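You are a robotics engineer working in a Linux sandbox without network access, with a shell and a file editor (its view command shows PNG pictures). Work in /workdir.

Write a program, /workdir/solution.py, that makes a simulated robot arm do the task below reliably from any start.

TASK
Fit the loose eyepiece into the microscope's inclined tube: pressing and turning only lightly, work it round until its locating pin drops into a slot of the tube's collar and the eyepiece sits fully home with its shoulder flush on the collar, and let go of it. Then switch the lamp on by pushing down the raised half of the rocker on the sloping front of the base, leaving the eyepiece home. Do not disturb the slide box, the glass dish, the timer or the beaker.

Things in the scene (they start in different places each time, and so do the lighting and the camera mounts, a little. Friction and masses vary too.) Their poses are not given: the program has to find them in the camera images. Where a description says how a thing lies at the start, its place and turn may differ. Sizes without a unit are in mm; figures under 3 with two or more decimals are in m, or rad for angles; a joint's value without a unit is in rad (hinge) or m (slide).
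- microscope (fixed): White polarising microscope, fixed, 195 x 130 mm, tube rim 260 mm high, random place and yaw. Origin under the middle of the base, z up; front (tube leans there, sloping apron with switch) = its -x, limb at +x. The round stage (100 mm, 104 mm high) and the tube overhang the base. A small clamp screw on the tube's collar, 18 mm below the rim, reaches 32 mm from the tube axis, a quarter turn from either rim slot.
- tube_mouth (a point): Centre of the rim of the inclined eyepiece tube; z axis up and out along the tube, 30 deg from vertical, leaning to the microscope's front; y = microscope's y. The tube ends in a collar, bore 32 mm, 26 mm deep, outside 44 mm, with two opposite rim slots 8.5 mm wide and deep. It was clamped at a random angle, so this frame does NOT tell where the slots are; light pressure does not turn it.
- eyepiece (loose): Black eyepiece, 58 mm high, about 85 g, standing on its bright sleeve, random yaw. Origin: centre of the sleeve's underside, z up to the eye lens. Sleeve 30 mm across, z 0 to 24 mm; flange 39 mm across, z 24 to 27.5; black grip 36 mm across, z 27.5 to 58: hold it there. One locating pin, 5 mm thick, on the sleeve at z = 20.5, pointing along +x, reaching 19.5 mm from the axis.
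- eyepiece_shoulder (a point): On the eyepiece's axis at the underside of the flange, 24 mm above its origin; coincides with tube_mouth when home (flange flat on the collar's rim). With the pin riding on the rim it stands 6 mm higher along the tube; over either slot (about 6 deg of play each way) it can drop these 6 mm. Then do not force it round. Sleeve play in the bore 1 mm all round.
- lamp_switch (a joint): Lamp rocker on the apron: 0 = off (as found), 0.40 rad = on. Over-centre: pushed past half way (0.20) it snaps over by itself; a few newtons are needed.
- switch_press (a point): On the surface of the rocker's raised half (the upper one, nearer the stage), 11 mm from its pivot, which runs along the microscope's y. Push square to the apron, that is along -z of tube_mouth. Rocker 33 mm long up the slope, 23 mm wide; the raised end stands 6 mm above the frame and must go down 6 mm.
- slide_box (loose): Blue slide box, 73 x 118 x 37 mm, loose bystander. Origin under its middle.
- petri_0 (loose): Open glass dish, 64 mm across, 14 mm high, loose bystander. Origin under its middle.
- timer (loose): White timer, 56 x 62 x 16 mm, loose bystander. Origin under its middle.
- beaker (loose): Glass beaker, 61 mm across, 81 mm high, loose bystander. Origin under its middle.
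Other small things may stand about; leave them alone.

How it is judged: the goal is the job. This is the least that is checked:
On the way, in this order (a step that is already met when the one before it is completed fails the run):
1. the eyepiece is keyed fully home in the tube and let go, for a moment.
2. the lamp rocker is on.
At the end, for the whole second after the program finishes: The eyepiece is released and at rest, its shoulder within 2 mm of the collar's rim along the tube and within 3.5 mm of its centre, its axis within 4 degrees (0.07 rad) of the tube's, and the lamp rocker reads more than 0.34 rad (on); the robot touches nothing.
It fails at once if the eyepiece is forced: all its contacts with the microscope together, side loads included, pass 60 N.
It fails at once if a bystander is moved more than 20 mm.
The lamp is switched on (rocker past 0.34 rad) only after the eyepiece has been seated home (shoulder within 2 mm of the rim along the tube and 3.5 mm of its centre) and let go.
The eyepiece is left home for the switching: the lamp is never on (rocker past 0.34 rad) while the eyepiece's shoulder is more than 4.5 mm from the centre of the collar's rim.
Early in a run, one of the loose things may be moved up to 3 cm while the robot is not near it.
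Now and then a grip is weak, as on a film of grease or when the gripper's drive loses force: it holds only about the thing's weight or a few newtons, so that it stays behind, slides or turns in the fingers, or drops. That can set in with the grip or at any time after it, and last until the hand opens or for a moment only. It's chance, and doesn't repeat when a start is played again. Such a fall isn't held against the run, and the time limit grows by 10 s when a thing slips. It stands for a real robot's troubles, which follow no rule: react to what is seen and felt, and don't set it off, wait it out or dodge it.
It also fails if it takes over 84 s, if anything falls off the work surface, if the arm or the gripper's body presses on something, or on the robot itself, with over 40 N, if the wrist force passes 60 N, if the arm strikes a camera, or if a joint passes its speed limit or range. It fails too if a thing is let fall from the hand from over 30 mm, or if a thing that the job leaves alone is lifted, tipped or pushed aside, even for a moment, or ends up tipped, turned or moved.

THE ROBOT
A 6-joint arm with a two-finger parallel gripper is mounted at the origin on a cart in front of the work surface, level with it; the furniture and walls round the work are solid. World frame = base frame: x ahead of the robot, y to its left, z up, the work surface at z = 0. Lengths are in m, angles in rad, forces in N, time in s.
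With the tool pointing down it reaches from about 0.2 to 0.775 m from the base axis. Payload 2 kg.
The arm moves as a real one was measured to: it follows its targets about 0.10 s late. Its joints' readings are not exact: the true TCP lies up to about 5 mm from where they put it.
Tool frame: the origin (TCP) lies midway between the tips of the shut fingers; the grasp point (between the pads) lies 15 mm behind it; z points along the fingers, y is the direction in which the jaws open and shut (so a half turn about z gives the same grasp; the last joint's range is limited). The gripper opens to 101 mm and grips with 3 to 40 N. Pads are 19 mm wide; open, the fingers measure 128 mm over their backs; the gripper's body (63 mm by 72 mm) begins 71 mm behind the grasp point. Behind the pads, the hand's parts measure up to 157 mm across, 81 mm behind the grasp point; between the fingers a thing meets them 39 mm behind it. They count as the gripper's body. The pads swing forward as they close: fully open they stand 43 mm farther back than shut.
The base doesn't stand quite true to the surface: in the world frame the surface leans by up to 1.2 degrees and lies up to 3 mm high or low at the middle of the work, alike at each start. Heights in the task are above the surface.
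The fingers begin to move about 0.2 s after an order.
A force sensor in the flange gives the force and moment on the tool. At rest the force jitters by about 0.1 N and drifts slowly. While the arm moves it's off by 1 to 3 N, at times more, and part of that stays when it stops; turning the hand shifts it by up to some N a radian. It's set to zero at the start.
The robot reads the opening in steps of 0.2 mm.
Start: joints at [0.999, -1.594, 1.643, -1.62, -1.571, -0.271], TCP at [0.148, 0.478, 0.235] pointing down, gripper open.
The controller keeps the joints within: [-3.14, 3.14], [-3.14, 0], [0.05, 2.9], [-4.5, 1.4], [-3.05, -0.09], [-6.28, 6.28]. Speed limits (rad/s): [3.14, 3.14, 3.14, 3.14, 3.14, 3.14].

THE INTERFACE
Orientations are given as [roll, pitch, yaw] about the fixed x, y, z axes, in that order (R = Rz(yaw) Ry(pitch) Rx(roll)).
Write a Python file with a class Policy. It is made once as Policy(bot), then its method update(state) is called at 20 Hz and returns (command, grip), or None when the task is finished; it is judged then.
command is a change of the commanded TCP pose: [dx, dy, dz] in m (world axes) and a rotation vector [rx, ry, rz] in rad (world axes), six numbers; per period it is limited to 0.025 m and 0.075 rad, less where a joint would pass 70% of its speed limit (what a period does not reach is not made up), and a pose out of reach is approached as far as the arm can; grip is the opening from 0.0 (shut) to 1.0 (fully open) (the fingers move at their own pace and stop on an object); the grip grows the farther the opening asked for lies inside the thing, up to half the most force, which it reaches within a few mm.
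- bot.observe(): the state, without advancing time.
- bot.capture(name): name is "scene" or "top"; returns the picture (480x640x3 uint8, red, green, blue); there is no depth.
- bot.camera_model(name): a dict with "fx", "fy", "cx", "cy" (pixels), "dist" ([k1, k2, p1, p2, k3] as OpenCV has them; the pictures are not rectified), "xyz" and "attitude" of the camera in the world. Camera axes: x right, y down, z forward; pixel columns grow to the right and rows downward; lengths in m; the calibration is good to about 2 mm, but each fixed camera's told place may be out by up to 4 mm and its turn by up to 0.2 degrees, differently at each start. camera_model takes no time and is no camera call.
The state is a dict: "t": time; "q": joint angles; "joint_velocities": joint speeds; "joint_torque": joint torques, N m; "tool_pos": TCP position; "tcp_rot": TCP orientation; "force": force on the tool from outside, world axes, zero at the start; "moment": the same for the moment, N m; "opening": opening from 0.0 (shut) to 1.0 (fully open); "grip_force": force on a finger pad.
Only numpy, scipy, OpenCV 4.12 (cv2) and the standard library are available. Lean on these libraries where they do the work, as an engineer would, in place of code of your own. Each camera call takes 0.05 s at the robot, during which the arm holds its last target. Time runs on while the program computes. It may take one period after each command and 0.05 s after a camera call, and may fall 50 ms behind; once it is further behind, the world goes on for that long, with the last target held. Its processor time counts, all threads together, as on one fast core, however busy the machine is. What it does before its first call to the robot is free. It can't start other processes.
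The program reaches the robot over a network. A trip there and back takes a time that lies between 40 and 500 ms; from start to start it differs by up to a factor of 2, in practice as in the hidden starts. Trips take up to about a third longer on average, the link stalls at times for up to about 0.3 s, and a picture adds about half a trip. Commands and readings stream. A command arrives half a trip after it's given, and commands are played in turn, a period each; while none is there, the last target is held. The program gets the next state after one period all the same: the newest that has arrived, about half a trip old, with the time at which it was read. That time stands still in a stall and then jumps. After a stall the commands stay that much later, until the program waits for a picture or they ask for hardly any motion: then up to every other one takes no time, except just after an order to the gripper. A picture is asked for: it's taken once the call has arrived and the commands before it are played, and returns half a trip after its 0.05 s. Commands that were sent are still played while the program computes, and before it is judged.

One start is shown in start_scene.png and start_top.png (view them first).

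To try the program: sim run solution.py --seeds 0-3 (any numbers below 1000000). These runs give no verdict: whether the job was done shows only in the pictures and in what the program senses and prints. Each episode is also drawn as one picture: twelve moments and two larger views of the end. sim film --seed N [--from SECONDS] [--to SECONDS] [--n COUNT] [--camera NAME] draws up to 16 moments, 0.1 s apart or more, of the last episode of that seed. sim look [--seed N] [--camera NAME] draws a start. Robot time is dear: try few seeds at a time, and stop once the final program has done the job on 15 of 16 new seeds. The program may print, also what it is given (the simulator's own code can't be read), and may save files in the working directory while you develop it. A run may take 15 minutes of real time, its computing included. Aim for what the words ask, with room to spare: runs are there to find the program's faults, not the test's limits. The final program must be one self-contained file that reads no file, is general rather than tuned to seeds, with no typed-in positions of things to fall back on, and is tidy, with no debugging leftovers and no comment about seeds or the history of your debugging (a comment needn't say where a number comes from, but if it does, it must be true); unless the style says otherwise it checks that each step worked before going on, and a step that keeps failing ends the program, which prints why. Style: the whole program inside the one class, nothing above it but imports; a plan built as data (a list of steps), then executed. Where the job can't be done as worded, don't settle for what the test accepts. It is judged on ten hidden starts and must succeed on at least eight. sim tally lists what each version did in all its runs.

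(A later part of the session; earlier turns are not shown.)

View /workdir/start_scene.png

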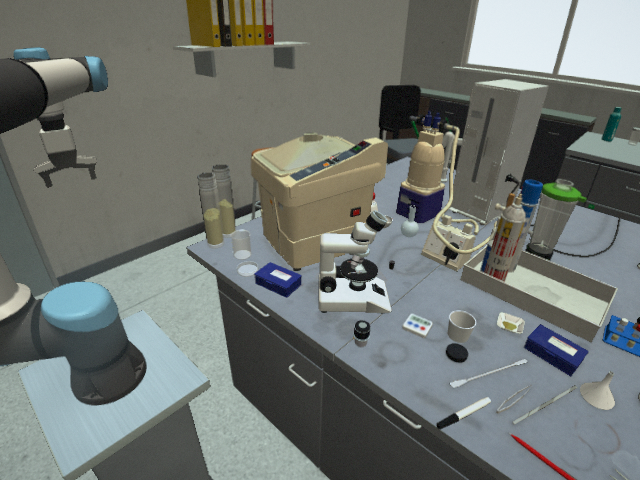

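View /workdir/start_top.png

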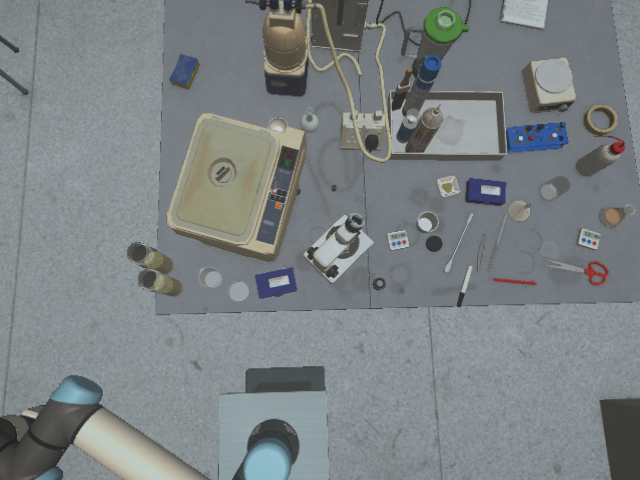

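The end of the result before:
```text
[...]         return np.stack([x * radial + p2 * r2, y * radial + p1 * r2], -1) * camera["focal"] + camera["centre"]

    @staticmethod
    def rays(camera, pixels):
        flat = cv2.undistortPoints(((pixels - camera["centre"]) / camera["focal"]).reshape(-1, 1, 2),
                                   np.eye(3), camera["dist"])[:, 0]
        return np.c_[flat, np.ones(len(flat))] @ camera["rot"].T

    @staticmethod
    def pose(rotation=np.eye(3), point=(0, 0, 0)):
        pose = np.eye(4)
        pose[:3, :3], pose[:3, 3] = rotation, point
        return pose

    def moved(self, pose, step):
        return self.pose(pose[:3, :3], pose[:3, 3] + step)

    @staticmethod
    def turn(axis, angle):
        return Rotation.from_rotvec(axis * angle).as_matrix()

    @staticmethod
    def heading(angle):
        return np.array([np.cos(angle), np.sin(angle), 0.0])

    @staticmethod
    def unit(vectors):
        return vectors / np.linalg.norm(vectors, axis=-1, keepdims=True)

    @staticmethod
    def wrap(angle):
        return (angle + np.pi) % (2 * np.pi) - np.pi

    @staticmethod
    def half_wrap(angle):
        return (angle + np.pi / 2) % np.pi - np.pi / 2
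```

```bash
cd /workdir && sed -n 295,610p solution.py
```

```bash
cd /workdir && sed -n 610,890p solution.py
```

```bash
cd /workdir && sim run solution.py --seeds 104-107
```

```text
        self.holding = False
        if np.linalg.norm(self.target[:3, 3] - self.tube[:3, 3]) < 0.1:
            yield from self.open(self.FULL_OPENING)
            if self.height_in_tube("scene") is not None:
                return "let go"
        self.grip = self.AROUND / self.FULL_OPENING
        yield from self.wait(0.4)
        found = None
        if self.target[2, 3] < 0.12:
            yield from self.rise_over_eyepiece()
            found = self.find_at_rest()
        if found is None:
            aloft = 0.5 * self.unit(self.standing[:3, 3]) + 0.32 * self.Z
            yield from self.hop(self.level_hand(self.sight_line() + np.pi / 2, aloft))
            found = self.find_at_rest()
        if found is None:
            raise self.Setback("the eyepiece is not to be seen at rest on the bench", "find again")
        x, y, _, _ = np.linalg.solve(self.microscope, found @ [0, 0, self.GRIP_MIDDLE, 1])
        if -0.125 < x < 0.14 and abs(y) < 0.105:
            raise self.Setback("the eyepiece lies too close to the microscope for the hand", None)
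        if found[2, 2] < 0.5:
            self.lying = found
            return "stand up"
        self.standing = self.pose(point=found[:3, 3] * [1, 1, 0])
        yield from self.hop(self.hand_over_eyepiece())

    def stand_up(self):
        """Lay a fallen eyepiece where there is room, take it at 45 degrees, and spin it upright."""
        grip = (self.lying @ [0, 0, self.GRIP_MIDDLE, 1])[:3]
        along = np.arctan2(self.lying[1, 2], self.lying[0, 2])
        frame = self.pose(self.turn(self.Z, along), grip * [1, 1, 0])
        hand = self.nearer_half_turn(frame @ self.hand_leaning(0.0, 0.022 * self.Z))
        self.grip = self.LOOSE / self.FULL_OPENING
        yield from self.hop(self.moved(hand, 0.07 * self.Z), settle=False)
        yield from self.move(self.moved(hand, 0.03 * self.Z), speed=0.1)
        _, stopped = yield from self.feel(self.upright_path(hand), 0.03, 0.002, lead=0.003)
        if stopped:
            yield from self.move(self.moved(hand, 0.05 * self.Z), settle=False)
            raise self.Setback("there is no room for the fingers beside the fallen eyepiece", "find again")
        yield from self.close()

        laid = self.pose(self.turn(self.Z, self.lean_heading()), self.standing[:3, 3])
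        angle = self.spin_angle(self.lean_heading() - along)
        route = [self.pose(self.turn(self.Z, angle * f) @ hand[:3, :3],
                           hand[:3, 3] + f * (laid - frame)[:3, 3] + 0.035 * self.Z) for f in (0, 1 / 3, 2 / 3, 1)]
        yield from self.move(*route, self.moved(route[-1], -0.034 * self.Z), speed=0.12, settle=False)
        yield from self.open(self.LOOSE)
        hand = self.nearer_half_turn(laid @ self.hand_leaning(np.pi / 4, [0.006, 0, 0.025]))
        yield from self.move(hand)
        yield from self.close()

        lying = laid @ self.pose(self.turn(self.Y, self.LYING_TIP), self.LYING_HEIGHT * self.Z)
        hold = np.linalg.inv(lying @ self.pose(point=-self.GRIP_MIDDLE * self.Z)) @ hand
        upright = laid @ self.pose(self.turn(self.Z, np.pi)) @ hold
        raised = self.moved(hand, 0.045 * self.Z)
        halfway = raised @ self.pose(self.turn(self.Z, np.copysign(np.pi / 2, -self.state["q"][5])))
        self.holding = True
        yield from self.move(raised, halfway, self.moved(upright, 0.024 * self.Z), speed=0.12, settle=False)
        yield from self.set_down(upright)
        yield from self.open(self.AROUND)
        yield from self.rise_over_eyepiece()

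    # ------------------------------------------------------------------ moves that steps share

    def show_pin(self, angle):
        """Unless the pin has been seen already, turn the held eyepiece and look for it."""
        if self.pin is None:
            yield from self.spin(angle)
            yield from self.settle()
            view = self.look("scene")
            self.pin = self.find_pin([(view, self.fit_in_jaws(view))])

    def set_down(self, hand):
        """Lower the held eyepiece until it stands on the bench, which it does at about this pose."""
        yield from self.move(self.moved(hand, 0.013 * self.Z), speed=0.08)
        yield from self.feel(self.upright_path(hand), 0.013, -0.008, lead=0.0018)
        self.holding = False

    def rise_over_eyepiece(self):
        yield from self.move(self.moved(self.target, 0.04 * self.Z), self.hand_over_eyepiece())

    def hop(self, hand, settle=True):
        """Go to a pose over the bench; unless it is close by, pass above the microscope's height."""
        way = []
        if np.linalg.norm((hand - self.target)[:2, 3]) > 0.04 or abs(hand - self.target)[2, 3] > 0.1:
            way = [self.reachable(self.pose(p[:3, :3], [*p[:2, 3], 0.33])) for p in (self.target, hand)]
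        yield from self.move(*way, hand, speed=0.35, settle=settle)

    def swing_to_eyepiece(self):
        """Swing round the base, high above the bench, to a place over the eyepiece."""
        here, there = self.target[:3, 3], self.standing[:3, 3]
        start, end = np.arctan2(here[1], here[0]), np.arctan2(there[1], there[0])
        hand = self.hand_over_eyepiece()
        turn = Slerp([0, 1], Rotation.from_matrix([self.target[:3, :3], hand[:3, :3]]))
        arc = [self.pose(turn(f).as_matrix(), 0.38 * self.heading(start + f * (end - start)) + 0.38 * self.Z)
               for f in (0.3, 0.55, 0.8)]
        self.grip = self.AROUND / self.FULL_OPENING
        yield from self.move(*arc, self.moved(hand, 0.2 * self.Z), hand, speed=0.45)

    # ------------------------------------------------------------------ choosing poses

    def hand_leaning(self, slant, pads):
        """A hand that points down but leans towards +x, the middle of its pads at a point."""
        back = np.array([np.sin(slant), 0.0, np.cos(slant)])
        return self.pose(np.c_[np.cross(self.Y, -back), self.Y, -back], pads - self.PAD_BEHIND_TCP * back)

    def slanted_hold(self, slant):
        """The hand in the eyepiece's frame, its pads' lowest corner 5 mm clear of the flange."""
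        return self.hand_leaning(slant, (0.0325 + 0.015 * np.cos(slant) + 0.0095 * np.sin(slant)) * self.Z)

    def upright_path(self, hand):
        return lambda height: self.moved(hand, height * self.Z)

    def in_tube(self, height, twist, offset=(0, 0)):
        """The eyepiece's pose in line with the tube, as the cameras would see it."""
        return self.tube @ self.pose(self.turn(self.Z, twist), [*offset, height - self.SHOULDER])

    def hand_at(self, height):
        """The hand's pose that holds the eyepiece in line with the tube at this height."""
        return self.moved(self.in_tube(height, self.twist, self.offset) @ self.hold, -self.shift)

    def in_reach(self, height):
        return self.arm(self.hand_at(height))[0] < self.REACH + 0.008

    def require_reach(self):
        if not self.in_reach(self.HOVER):
            raise self.Setback("the eyepiece has turned too far in the fingers", "put back")

    def over_tube(self):
        """A hand pose with room under it for an eyepiece that hangs lower than it should."""
        hover = self.hand_at(self.HOVER)
        return self.moved(hover, 0.03 * self.Z - 0.025 * self.unit(hover[:3, 3] * [1, 1, 0]))

    def choose_hold(self):
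        """The least slant, and its twist round the tube, that is in reach and leaves both cameras a view."""
        mouth = self.tube[:3, 3]
        ray = self.tube[:3, :3].T @ (self.cameras["scene"]["xyz"] - mouth)
        bearing = np.arctan2(ray[1], ray[0])
        options = []
        for slant in np.radians(np.arange(0, 36, 5)):
            hold = self.slanted_hold(slant)
            for twist in bearing + np.radians(np.arange(-105, 46, 15)):
                reach, joints = self.arm(self.in_tube(self.HOVER, twist) @ hold)
                reach = max(reach, *(self.arm(self.in_tube(0.008, twist + a) @ hold)[0] for a in (-0.35, 0.35)))
                room = min(self.sight_clearance(mouth + 0.03 * self.Z, name, joints) for name in self.CAMERAS)
                cost = 1000 * max(reach - self.REACH, 0) + 30 * max(0.03 - room, 0) + slant + abs(twist - bearing) / 10
                options.append((cost, slant, twist, reach))
        _, self.slant, self.best_twist, reach = min(options)
        if reach > self.REACH + 0.006:
            raise self.Setback("the tube is out of reach", None)
        # Of the two slots, take the one that leaves the pin on the side the cameras see.
        self.pin_wanted = self.half_wrap(self.slot - self.best_twist - 0.45) + 0.45

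    def arm(self, hand):
        """How far the arm stretches for a hand pose, and the points its links run through."""
        axis = hand[:3, 2]
        wrist = hand[:3, 3] - self.WRIST_TO_TCP * axis
        pan = np.arctan2(wrist[1], wrist[0]) - np.arcsin(self.WRIST_SIDE / np.hypot(*wrist[:2]))
        left = self.heading(pan + np.pi / 2)
        second = wrist - self.WRIST_DROP * self.unit(np.cross(axis, left))
        first = second - self.WRIST_SIDE * left
        span = first - self.SHOULDER_HEIGHT * self.Z
        reach = np.linalg.norm(span)
        along = (reach ** 2 + self.UPPER_ARM ** 2 - self.FOREARM ** 2) / (2 * reach)
        rise = np.sqrt(max(self.UPPER_ARM ** 2 - along ** 2, 0.0))
        elbow = self.SHOULDER_HEIGHT * self.Z + (along * span + rise * np.cross(span, left)) / reach
        return reach, np.array([hand[:3, 3] - 0.12 * axis, wrist, second, first, elbow])

    def sight_clearance(self, point, name, joints):
        """Room between the arm's links and a camera's line of sight to a point."""
        links = np.linspace(joints[:-1], joints[1:], 8).reshape(-1, 3)
        ray = self.unit(self.cameras[name]["xyz"] - point)
        return np.linalg.norm(np.cross(links - point, ray), axis=1).min() - 0.05

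    def reachable(self, hand):
        """The pose, with the wrist tipped towards the base as far as reach demands."""
        hinge = self.unit(np.cross(hand[:3, 3], self.Z))
        for _ in range(30):
            if self.arm(hand)[0] < self.REACH - 0.01:
                break
            hand = self.pose(self.turn(hinge, 0.03) @ hand[:3, :3], hand[:3, 3])
        return hand

    def beside_tube(self, over_tube):
        """A waypoint between the eyepiece's place on the bench and a pose over the tube."""
        out = self.unit((self.picked_at[:3, 3] - over_tube[:3, 3]) * [1, 1, 0])
        turn = Slerp([0, 1], Rotation.from_matrix([(self.picked_at @ self.hold)[:3, :3], over_tube[:3, :3]]))
        return self.reachable(self.pose(turn(0.7).as_matrix(), over_tube[:3, 3] + 0.11 * out))

    def sight_line(self):
        """Heading from the standing eyepiece to the scene camera."""
        ray = self.cameras["scene"]["xyz"] - self.standing[:3, 3]
        return np.arctan2(ray[1], ray[0])

    def lean_heading(self):
        """At the bench the hand leans away from the microscope and towards the robot's base."""
        spot = self.standing[:3, 3]
        away = self.unit(spot - self.microscope[:3, 3]) - 0.7 * self.unit(spot)
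        return np.arctan2(away[1], away[0])

    def level_hand(self, heading, spot):
        """An upright hand round the eyepiece standing at a spot, its x along a heading."""
        return self.nearer_half_turn(self.pose(self.turn(self.Z, heading), spot) @ self.slanted_hold(0.0))

    def hand_over_eyepiece(self):
        """Ready to go down round the eyepiece, and high enough to leave it in the scene camera's sight."""
        return self.level_hand(self.sight_line() + np.pi / 2, self.standing[:3, 3] + 0.1 * self.Z)

    def level_hand_here(self):
        """The upright hand, turned as it is, at the height at which it grips the standing eyepiece."""
        return self.pose(self.target[:3, :3], self.standing[:3, 3] + self.slanted_hold(0.0)[:3, 3])

    def spin_angle(self, angle):
        """The short way to turn the upright hand by this angle, unless that winds the last joint up."""
        angle = self.wrap(angle)
        return angle if abs(self.state["q"][5] - angle) < 4.0 else angle - 2 * np.pi * np.sign(angle)

    def nearer_half_turn(self, hand):
        """Of the two equal grasps, the one with less turning, keeping the last joint off its limits."""
        def cost(option):
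            turn = Rotation.from_matrix(self.target[:3, :3].T @ option[:3, :3]).as_rotvec()[2]
            return abs(turn) + 2 * max(abs(self.state["q"][5] + turn) - 2.5, 0)
        return min(hand, hand @ self.pose(self.turn(self.Z, np.pi)), key=cost)

    # ------------------------------------------------------------------ motion

    def tool_pose(self):
        return self.pose(Rotation.from_euler("xyz", self.state["tcp_rot"]).as_matrix(), self.state["tool_pos"])

    def opening(self):
        return self.state["opening"] * self.FULL_OPENING

    def command(self, pose):
        """One period: send the hand to a pose, and watch that a held eyepiece stays held."""
        turn = Rotation.from_matrix(pose[:3, :3] @ self.target[:3, :3].T).as_rotvec()
        step = np.r_[pose[:3, 3] - self.target[:3, 3], turn]
        self.target = pose
        yield step
        if self.holding and self.opening() < 0.030:
            self.holding = False
            raise self.Setback("the eyepiece slipped out of the fingers", "find again")

    def wait(self, seconds):
        for _ in range(round(seconds / self.PERIOD)):
            yield from self.command(self.target)

    def move(self, *poses, speed=0.2, turn_rate=1.4, settle=True):
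        """Pass through the poses with rounded corners and eased ends."""
        keys = [self.target, *poses]
        knots = np.arange(len(keys))
        fine = np.linspace(0, len(poses), 6 * len(poses) + 1)
        places = np.array([key[:3, 3] for key in keys])
        turns = Slerp(knots, Rotation.from_matrix([key[:3, :3] for key in keys]))

        def along(s):
            return np.transpose([np.interp(s, knots, axis) for axis in places.T]), turns(s)

        points, rotations = along(fine)
        reach = np.array([self.arm(self.pose(r, p))[0] for r, p in zip(rotations.as_matrix(), points)])
        elbow = 2 * np.arccos(np.minimum(reach / (self.UPPER_ARM + self.FOREARM), 1.0))
        times = np.max([np.linalg.norm(np.diff(points, axis=0), axis=1) / speed,
                        (rotations[1:] * rotations[:-1].inv()).magnitude() / turn_rate,
                        np.abs(np.diff(elbow)) / 1.3], axis=0)
        clock = np.r_[0, np.cumsum(times + 1e-6)]
        ease = int(np.clip(3 + 15 * speed, 3, 9)) | 1
        ticks = np.arange(-(ease // 2), np.ceil(clock[-1] / self.PERIOD) + ease // 2 + 1) * self.PERIOD
        points, rotations = along(np.interp(ticks, clock, fine))
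        quats = rotations.as_quat()
        quats[1:] *= np.cumprod(np.sign(np.sum(quats[1:] * quats[:-1], axis=1)))[:, None]
        smooth = uniform_filter1d(np.c_[points, quats], ease, axis=0, mode="nearest")[1:]
        for row in smooth:
            yield from self.command(self.pose(Rotation.from_quat(row[3:]).as_matrix(), row[:3]))
        if settle:
            yield from self.settle()

    def settle(self):
        """Wait until the arm rests on its target; make up any travel the controller cut short."""
        goal = self.target
        for _ in range(2):
            for _ in range(35):
                error = np.linalg.inv(goal) @ self.tool_pose()
                distance, angle = np.linalg.norm(error[:3, 3]), Rotation.from_matrix(error[:3, :3]).magnitude()
                if distance < 0.001 and angle < 0.005 and np.abs(self.state["joint_velocities"]).max() < 0.015:
                    return
                yield from self.command(goal)
            if distance < 0.003 and angle < 0.015:
                return
            self.target = self.tool_pose()
            yield from self.move(goal, speed=0.03, turn_rate=0.3, settle=False)
        raise self.Setback("the arm does not get to its target", None)

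    def spin(self, angle):
        """Lift the upright hand a little off its gripping height and turn it about the vertical."""
        lifted = self.moved(self.level_hand_here(), self.SPIN_LIFT * self.Z)
        yield from self.move(*(self.pose(self.turn(self.Z, angle * f) @ lifted[:3, :3], lifted[:3, 3])
                               for f in (0, 1 / 3, 2 / 3, 1)), settle=False)

    def feel(self, hand, start, stop, force=5.0, lead=0.0009, on_pad=False):
        """Creep from hand(start) down to hand(stop), or until something pushes back.

        The command is never more than `lead` ahead of the last position read, so however late the
        readings are, the force stays small. Returns how far it got and whether it was stopped.
        """
        origin = hand(0.0)[:3, 3]
        axis = hand(1.0)[:3, 3] - origin
        rest = []
        for _ in range(3):
            yield from self.command(self.target)
            rest.append(self.state["force"] @ axis)
        height = start
        while True:
            push = self.state["force"] @ axis - np.mean(rest)
            reached = (self.state["tool_pos"] - origin) @ axis
            if push > force or height < reached - lead - 0.002 or (on_pad and self.state["grip_force"] > 0.1):
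                return reached, True
            if reached < stop:
```

```text
            if reached < stop:
                return reached, False
            allowed = reached - lead - max(push, 0) / self.STIFFNESS
            height = min(height - 0.00001, max(height - lead / 4, allowed))
            yield from self.command(hand(height))

    def open(self, width):
        self.grip = width / self.FULL_OPENING
        for _ in range(50):
            if abs(self.opening() - width) < 0.004:
                return
            yield from self.command(self.target)
        raise self.Setback("the gripper does not open", None)

    def close(self):
        """Close gently, so as not to knock the eyepiece, and check that the fingers stop on its grip."""
        for asked in np.arange(self.opening(), self.SQUEEZE, -0.003):
            self.grip = asked / self.FULL_OPENING
            yield from self.command(self.target)
        self.grip = self.SQUEEZE / self.FULL_OPENING
        readings = []
        for _ in range(40):
            yield from self.command(self.target)
            readings.append(self.opening())
            if len(readings) > 2 and readings[-1] < 0.038 and np.ptp(readings[-3:]) < 0.0003:
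                break
        self.require_grip()

    def require_grip(self):
        if not 0.032 < self.opening() < 0.038:
            raise self.Setback(f"the jaws stopped at {1000 * self.opening():.1f} mm", "find again")

    # ------------------------------------------------------------------ finding things

    def camera(self, name):
        model = self.bot.camera_model(name)
        return {"xyz": np.array(model["xyz"]), "rot": Rotation.from_euler("xyz", model["attitude"]).as_matrix(),
                "focal": np.array([model["fx"], model["fy"]]), "centre": np.array([model["cx"], model["cy"]]),
                "dist": np.array(model["dist"])}

    def view(self, name, picture):
        return {"name": name, "camera": self.cameras[name], "colour": picture, "grey": picture.mean(axis=2),
                "change": np.abs(picture - self.background[name]).mean(axis=2)}

    def look(self, name):
        return self.view(name, self.bot.capture(name).astype(np.float32))

    def shoot(self):
        """(view, hand pose) from each camera; the arm must be at rest."""
        return [(self.look(name), self.tool_pose()) for name in self.CAMERAS]

    def find_microscope(self, views):
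        """Fit the microscope's outline, and shift the top camera to agree with the scene camera."""
        for spot, yaw in self.search(views, self.microscope_marks, np.radians(np.arange(0, 360, 6))):
            def place(x, index):
                pose = self.pose(Rotation.from_euler("zyx", [yaw + x[3], x[4], x[5]]).as_matrix(), spot + x[:3])
                return self.moved(pose, index * np.r_[x[6:], 0])

            spread = [0.02, 0.02, 0.006, 0.2, 0.01, 0.01, 0.005, 0.005]
            x, quality = self.fit(views, self.microscope_parts, place, spread, ranges=(4, 3, 2, 1.5, 1.5))
            if quality > 0.65:
                break
        else:
            raise self.Setback("the microscope is not to be seen", "survey")
        self.cameras["top"]["xyz"] -= np.r_[x[6:], 0]
        self.microscope = place(x, 0)
        self.tube = self.microscope @ self.pose(self.turn(self.Y, -self.TUBE_LEAN), self.MOUTH)

    def find_slot(self, views):
        """The slots' angle in the tube's frame: where the black collar shows through the grey rim."""
        angles = np.radians(np.arange(0, 180, 1.5))
        score = np.zeros(len(angles))
        half, size = 14, 29
        steps = (np.arange(3 * size) - 1) / 3 - half
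        for view in views:
            camera = view["camera"]
            column, row = np.round(self.project(camera, self.tube[:3, 3])).astype(int)
            rays = self.rays(camera, np.dstack(np.meshgrid(steps + column, steps + row))) @ self.tube[:3, :3]
            eye = 1000 * (camera["xyz"] - self.tube[:3, 3]) @ self.tube[:3, :3]

            def cuts(heights):
                return eye[:2] + rays[:, None, :2] * ((heights - eye[2]) / rays[:, 2:])[..., None]

            def pixels(samples):
                return samples.reshape(size, 3, size, 3, -1).mean(axis=(1, 3)).reshape(size * size, -1)

            in_rim_layer = cuts(np.linspace(0, -8.5, 14))
            in_rim = np.abs(np.linalg.norm(in_rim_layer, axis=2) - 19) < 3
            black = np.linalg.norm(cuts(np.linspace(-8.5, -30, 20)), axis=2).min(axis=1) < 22
            hidden = in_rim.any(axis=1) & black
            off_slot = np.abs(in_rim_layer[hidden] @ [-np.sin(angles), np.cos(angles)]) > 4.25
            bared = np.zeros((len(rays), len(angles)), np.float32)
            bared[hidden] = ~(off_slot & in_rim[hidden, :, None]).any(axis=1)
            bared, plain, rim = pixels(bared), pixels(black & ~hidden), pixels(in_rim.any(axis=1))
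            patch = view["grey"][row - half:row + half + 1, column - half:column + half + 1].reshape(-1, 1)
            low, high = np.median(patch[plain > 0.9]), np.median(patch[rim > 0.9])
            darkness = np.clip((high - patch) / (high - low), 0, 1)
            score += np.sum(bared * (2 * (darkness - plain) - 0.85 * bared), axis=0)
        return angles[score.argmax()]

    def find_eyepiece(self, views):
        """Find it standing on the bench with both cameras, and note how the scene camera alone errs."""
        for spot, _ in self.search(views, self.eyepiece_marks, [0.0]):
            x, quality = self.fit(views, self.eyepiece_parts, lambda x, index: self.pose(point=spot + x),
                                  [0.01, 0.01, 0.005], scan=(0.006, 0.006, 0.006))
            if quality > 0.72:
                break
        else:
            raise self.Setback("the eyepiece is not to be seen", "survey")
        self.standing = self.pose(point=(spot + x) * [1, 1, 0])
        self.scene_bias = np.zeros(3)
        both = self.standing
        self.track_eyepiece(views[0], 0.012)
        self.scene_bias = both[:3, 3] - self.standing[:3, 3]
        self.standing = both

    def track_eyepiece(self, view, distance):
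        """Update where the eyepiece stands from the scene camera alone."""
        seen = self.moved(self.standing, -self.scene_bias)
        x, quality = self.fit([view], self.eyepiece_parts, lambda x, index: self.moved(seen, x),
                              [distance, distance, 1e-4], scan=(distance, distance, 0))
        if quality < 0.65:
            return False
        self.standing = self.moved(self.standing, x * [1, 1, 0])
        return True

    def fit_in_jaws(self, view):
        """The upright eyepiece, held just off the bench, as the scene camera sees it."""
        parts = self.held_parts(np.linalg.inv(self.standing) @ self.level_hand_here(), sleeve=False)
        expected = self.moved(self.standing, self.SPIN_LIFT * self.Z - self.scene_bias)
        x, quality = self.fit([view], parts, lambda x, index: self.moved(expected, x),
                              [0.01, 0.01, 1e-4], scan=(0.012, 0.012, 0))
        return self.moved(expected, x)

    def paint_out_eyepiece(self):
        """Take the eyepiece out of the scene camera's first picture, which serves as the empty bench."""
        corners = self.cylinder(0 * self.Z, self.Z, 0, 62, 24) / 1000 + self.standing[:3, 3] - self.scene_bias
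        picture = self.background["scene"].astype(np.uint8)
        hull = cv2.convexHull(self.project(self.cameras["scene"], corners).round().astype(np.int32))
        mask = cv2.fillConvexPoly(np.zeros(picture.shape[:2], np.uint8), hull, 1)
        self.background["scene"] = cv2.inpaint(picture, mask, 3, cv2.INPAINT_TELEA).astype(np.float32)

    def find_at_rest(self):
        """The fallen eyepiece's pose once two pictures agree on it, or None."""
        found = self.find_fallen(self.look("scene"))
        for _ in range(6):
            if found is None:
                break
            before, found = found, self.find_fallen(self.look("scene"), found)
            if found is not None and np.linalg.norm((found - before) @ [0, 0, self.GRIP_MIDDLE, 1]) < 0.001:
                return found
        return None

    def find_fallen(self, view, earlier=None):
        """The eyepiece's pose on the bench, upright or lying, or None. An earlier pose saves the search."""
        guesses = self.fallen_guesses(view) if earlier is None else [self.moved(earlier, -self.scene_bias)]
        best, found = 0.0, None
        for guess in guesses:
            def place(x, index):
                grip = (guess @ [0, 0, self.GRIP_MIDDLE, 1])[:3]
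                return self.pose(self.turn(self.Z, x[3]), grip + x[:3]) @ self.moved(guess, -grip)

            x, quality = self.fit([view], self.eyepiece_parts + self.sleeve, place, [0.01, 0.01, 1e-4, 0.3],
                                  scan=(0.008, 0.008, 0))
            rank = quality + 0.08 * guess[2, 2]   # an upright one has had to match its lens as well
            if quality > 0.65 and rank > best:
                best, found = rank, self.moved(place(x, 0), self.scene_bias)
        return found

    def fallen_guesses(self, view):
        """Upright and lying poses at the largest dark spots that the empty bench does not have."""
        eye = view["camera"]["xyz"]
        dark = view["grey"] < 0.55 * self.background["scene"].mean(axis=2) - 5
        dark = cv2.morphologyEx(dark.astype(np.uint8), cv2.MORPH_CLOSE, np.ones((3, 3)))
        _, _, stats, centres = cv2.connectedComponentsWithStats(dark)
        areas = stats[:, cv2.CC_STAT_AREA]
        rays = self.rays(view["camera"], centres)
        standing, lying = (eye + rays * (z - eye[2]) / rays[:, 2:] for z in (self.GRIP_MIDDLE, self.LYING_HEIGHT))
        likely = (areas > 40) & (areas < 700) & (lying[:, 0] > 0.2) & (np.hypot(*lying.T[:2]) < 0.8)
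        guesses = []
        for index in [i for i in np.argsort(-areas) if likely[i]][:3]:
            guesses.append(self.pose(point=standing[index]))
            guesses += [self.pose(self.turn(self.Z, yaw) @ self.turn(self.Y, self.LYING_TIP), lying[index])
                        for yaw in np.arange(12) * np.pi / 6]
        return [guess @ self.pose(point=-self.GRIP_MIDDLE * self.Z) for guess in guesses]

    def fit_in_hand(self, shots):
        """Fit the arm's offset from the cameras and the eyepiece's place between the pads.

        Unless it has clearly slid or turned there, the eyepiece is taken to be as it was picked.
        """
        pads = self.pose(point=0.047 * self.Z)
        picked = [tool @ np.linalg.inv(self.picked_hold) for _, tool in shots]

        def attempt(spread, slide=0.0, tilt=0.0):
            def slipped(x):
                return pads @ self.pose(self.turn(self.Y, tilt + x[5]), [x[3], 0, slide + x[4]]) @ np.linalg.inv(pads)

            x, quality = self.fit([view for view, _ in shots],
                                  self.held_parts(np.linalg.inv(slipped(np.zeros(6))) @ self.picked_hold),
                                  lambda x, index: self.moved(picked[index] @ slipped(x), x[:3]),
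                                  spread, scan=(0.012, 0.012, 0.012))
            return quality, x[:3], x[3:] + [0, slide, tilt], slipped(x)

        loose, firm = [0.004] * 3 + [0.004, 0.008, 0.15], [0.006] * 3 + [0.0003, 0.003, 0.002]
        results = [attempt(loose)]
        if results[0][0] < 0.7:
            results += [attempt(loose, slide, tilt) for slide in (0, -0.012) for tilt in (-0.5, -0.25, 0, 0.25, 0.5)]
        quality, self.shift, slip, slipped = max(results, key=lambda result: result[0])
        if np.all(np.abs(slip) < [0.003, 0.007, 0.055]):
            quality, self.shift, _, slipped = attempt(firm)
        if quality < 0.55:
            self.shift = np.zeros(3)
            raise self.Setback("the eyepiece is not made out between the fingers", "put back")
        self.hold = np.linalg.inv(slipped) @ self.picked_hold

    def aim_pin(self, shots):
        """Set the twist that puts the pin, as seen in the shots, over a slot. False if it is not seen."""
        pin = self.find_pin([(view, self.moved(tool @ np.linalg.inv(self.hold), self.shift)) for view, tool in shots])
        if pin is not None:
            self.pin_in_hand = pin
        self.twist = self.best_twist + self.half_wrap(self.slot - self.pin_in_hand - self.best_twist)
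        return pin is not None

    def height_in_tube(self, name):
        """The released eyepiece's height in the tube as a camera sees it, or None if it is not there."""
        halfway = self.PIN_ON_RIM / 2
        x, quality = self.fit([self.look(name)], self.eyepiece_parts,
                              lambda x, index: self.in_tube(halfway + x[2], 0.0, x[:2] - [0.0005, 0]),
                              [0.0005, 0.0005, 0.01], scan=(0, 0, 0.006))
        return halfway + x[2] if quality > 0.5 and halfway + x[2] > -0.003 else None

    def find_pin(self, sightings):
        """The brass pin's angle in the eyepiece's frame from (view, pose) pairs, or None."""
        angles = np.radians(np.arange(360.0))
        outward = np.c_[np.cos(angles), np.sin(angles), 0 * angles]
        score = np.zeros(len(angles))
        for view, pose in sightings:
            points = (0.0183 * outward + 0.020 * self.Z) @ pose[:3, :3].T + pose[:3, 3]
            pixels = self.project(view["camera"], points)
            column, row = pixels.mean(axis=0).astype(int) - 16
            window = np.s_[row:row + 33, column:column + 33]
            warmth, before = (np.minimum(p[..., 0], 1.4 * p[..., 1]) - p[..., 2]
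                              for p in (view["colour"][window], self.background[view["name"]][window]))
            speck = cv2.morphologyEx(np.maximum(warmth, 0), cv2.MORPH_TOPHAT, np.ones((5, 5)))
            brass = np.minimum(speck, warmth - cv2.dilate(before, np.ones((3, 3))))
            brass = cv2.GaussianBlur(np.maximum(brass - 10, 0), (0, 0), 0.8)
            eye = (view["camera"]["xyz"] - pose[:3, 3]) @ pose[:3, :3]
            facing = np.clip(outward @ self.unit(eye * [1, 1, 0]) + 0.3, 0, 0.4) / 0.4
            score += facing * map_coordinates(brass, (pixels - [column, row]).T[::-1], order=3)
        return angles[score.argmax()] if score.max() > 6 else None

    # ------------------------------------------------------------------ outline models

    def build_models(self):
        """Things as convex parts, each with the way its outline shows, and as marks for a rough search."""
        X, Y, Z = self.X, self.Y, self.Z
        tube = self.turn(Y, -self.TUBE_LEAN) @ Z
        mouth = np.array([-52.7, 0, 260])
        base = np.vstack([self.prism([(92.4, 45.7), (-42.9, 45.7), (-96.1, 13.7)], 63.1),
                          self.prism([(92.4, 6), (-42.9, 6), (-96.1, 6)], 62)])
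        self.microscope_parts = [
            self.solid(base, "white"),
            self.solid(self.prism([(90.3, 195.6), (-10, 195.6), (-25, 172), (89.3, 172)], 25.5), "white"),  # arm
            self.solid(self.prism([(52, 46), (92, 46), (92, 175), (52, 175)], 22)),  # limb
            self.solid(self.prism([(40, 46), (92, 46), (92, 108), (40, 108)], 32)),  # focus block
            self.solid(self.prism([(20, 190), (-35, 190), (-50, 218), (-10, 241), (18, 222)], 24)),  # head
            self.solid(self.cylinder(-6 * X, Z, 108, 185, 25)),  # nosepiece
            self.solid(self.cylinder(-10.9 * X, Z, 100.4, 104, 50.2), "black"),  # stage
            self.solid(self.cylinder(-10.2 * X, Z, 46, 52, 22.7), "black"),  # lamp
            self.solid(self.cylinder(71.3 * X + 80 * Z, Y, 30.3, 45.5, 21.3), "black"),  # focus knobs
            self.solid(self.cylinder(71.3 * X + 80 * Z, -Y, 30.3, 45.5, 21.3), "black"),
            self.solid(self.prism([(-50.9, 41.2), (-85.6, 20.6), (-53, 44.9), (-86.6, 22.3)], 14.3),
                       "black"),  # rocker
            self.solid(self.cylinder(mouth, tube, -30, -9.2, 22.3), "black"),  # collar
            self.solid(self.cylinder(mouth, tube, -8, 0, 23.5)),  # rim
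            self.arc(mouth - 9.2 * tube, tube, 20.9, "white", near=0.3),  # the rim's lower edge
            self.arc(mouth, tube, 15.4, "black", near=0.65),  # the bore, near side
            self.arc(mouth - 9.2 * tube, -tube, 17, "black", near=0.65),  # the bore, far side
        ]
        self.lens = self.arc(58 * Z, Z, 9.6, "white")
```

```text
seed 104: ran (40.77 s, 0.58 s of it while the program computed)
  peaks (forces smoothed over 0.04 s; joint_speed as a share of its limit): {'wrist_N': 14.53, 'joint_speed': 0.53}
  printed:
    39.2 s: eyepiece home, lamp on
seed 105: ran (59.62 s, 1.13 s of it while the program computed)
  peaks (forces smoothed over 0.04 s; joint_speed as a share of its limit): {'wrist_N': 15.3, 'joint_speed': 0.57}
  printed:
    21.4 s, pick: the eyepiece slipped out of the fingers
    58.1 s: eyepiece home, lamp on
seed 106: ran (46.95 s, 0.58 s of it while the program computed)
  peaks (forces smoothed over 0.04 s; joint_speed as a share of its limit): {'wrist_N': 17.06, 'joint_speed': 0.5}
  printed:
    45.4 s: eyepiece home, lamp on
seed 107: ran (58.83 s, 1.07 s of it while the program computed)
  peaks (forces smoothed over 0.04 s; joint_speed as a share of its limit): {'wrist_N': 14.21, 'joint_speed': 0.55}
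  printed:
    16.2 s, pick: the eyepiece slipped out of the fingers
    57.2 s: eyepiece home, lamp on
seed 104 drawn, picture: /workdir/pics/film_52_104.png
seed 105 drawn, picture: /workdir/pics/film_52_105.png
seed 106 drawn, picture: /workdir/pics/film_52_106.png
seed 107 drawn, picture: /workdir/pics/film_52_107.png
4 run
```

View /workdir/pics/film_52_105.png

```bash
cd /workdir && sim run solution.py --seeds 108-111
```

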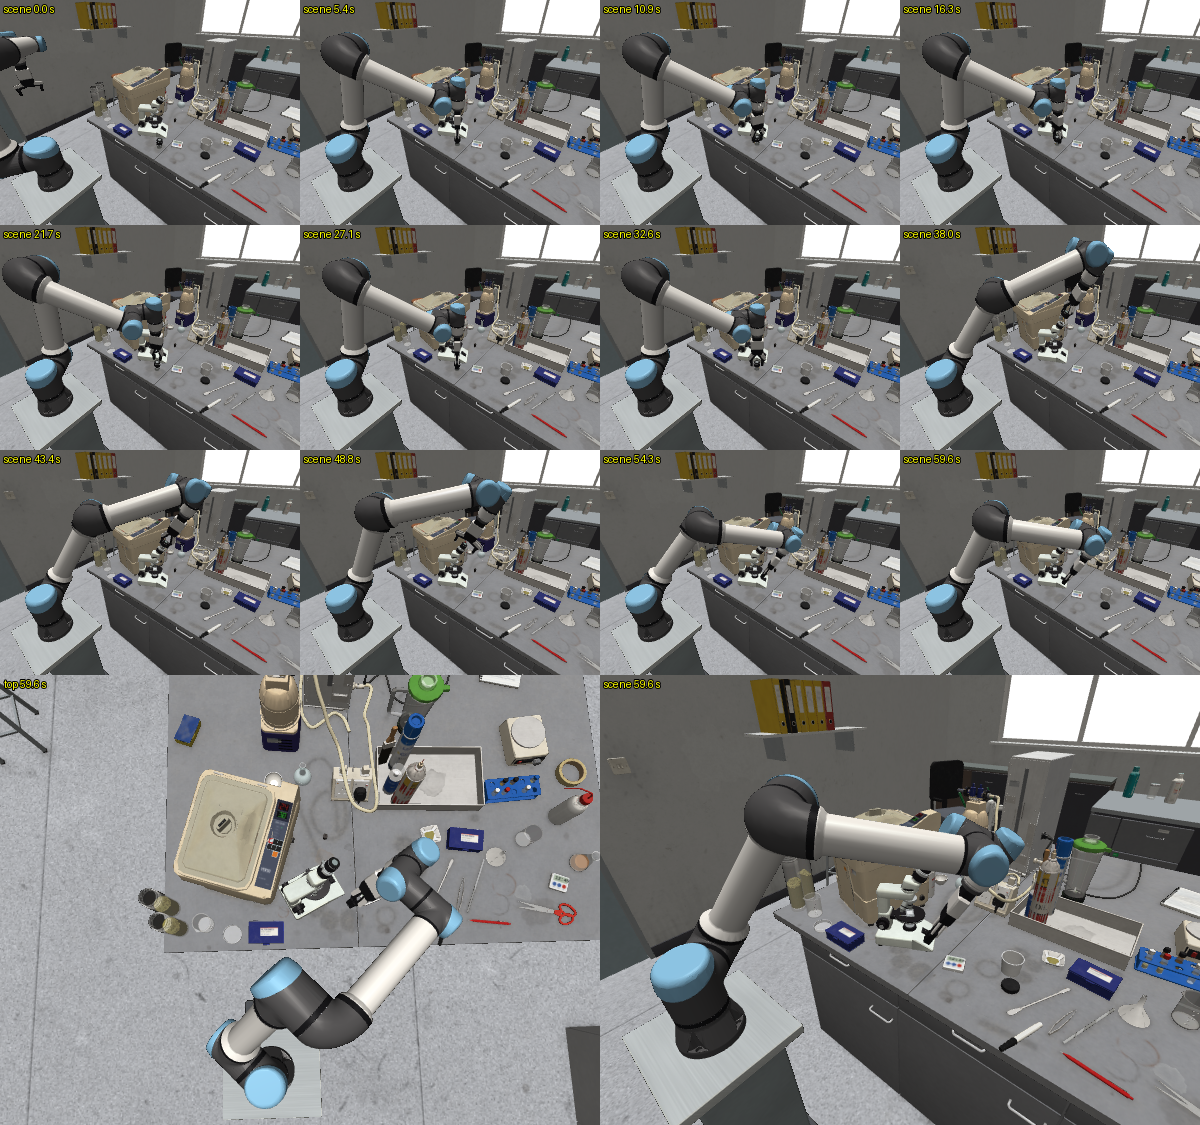

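```text
seed 108: ran (42.56 s, 0.61 s of it while the program computed)
  peaks (forces smoothed over 0.04 s; joint_speed as a share of its limit): {'wrist_N': 14.88, 'joint_speed': 0.5}
  printed:
    41.0 s: eyepiece home, lamp on
seed 109: ran (43.75 s, 1.18 s of it while the program computed)
  peaks (forces smoothed over 0.04 s; joint_speed as a share of its limit): {'wrist_N': 14.88, 'joint_speed': 0.53}
  printed:
    42.1 s: eyepiece home, lamp on
seed 110: ran (41.33 s, 0.69 s of it while the program computed)
  peaks (forces smoothed over 0.04 s; joint_speed as a share of its limit): {'wrist_N': 13.19, 'joint_speed': 0.54}
  printed:
    39.8 s: eyepiece home, lamp on
seed 111: ran (38.33 s, 0.91 s of it while the program computed)
  peaks (forces smoothed over 0.04 s; joint_speed as a share of its limit): {'wrist_N': 12.99, 'joint_speed': 0.56}
  printed:
    36.8 s: eyepiece home, lamp on
seed 108 drawn, picture: /workdir/pics/film_56_108.png
seed 109 drawn, picture: /workdir/pics/film_56_109.png
seed 110 drawn, picture: /workdir/pics/film_56_110.png
seed 111 drawn, picture: /workdir/pics/film_56_111.png
4 run
```

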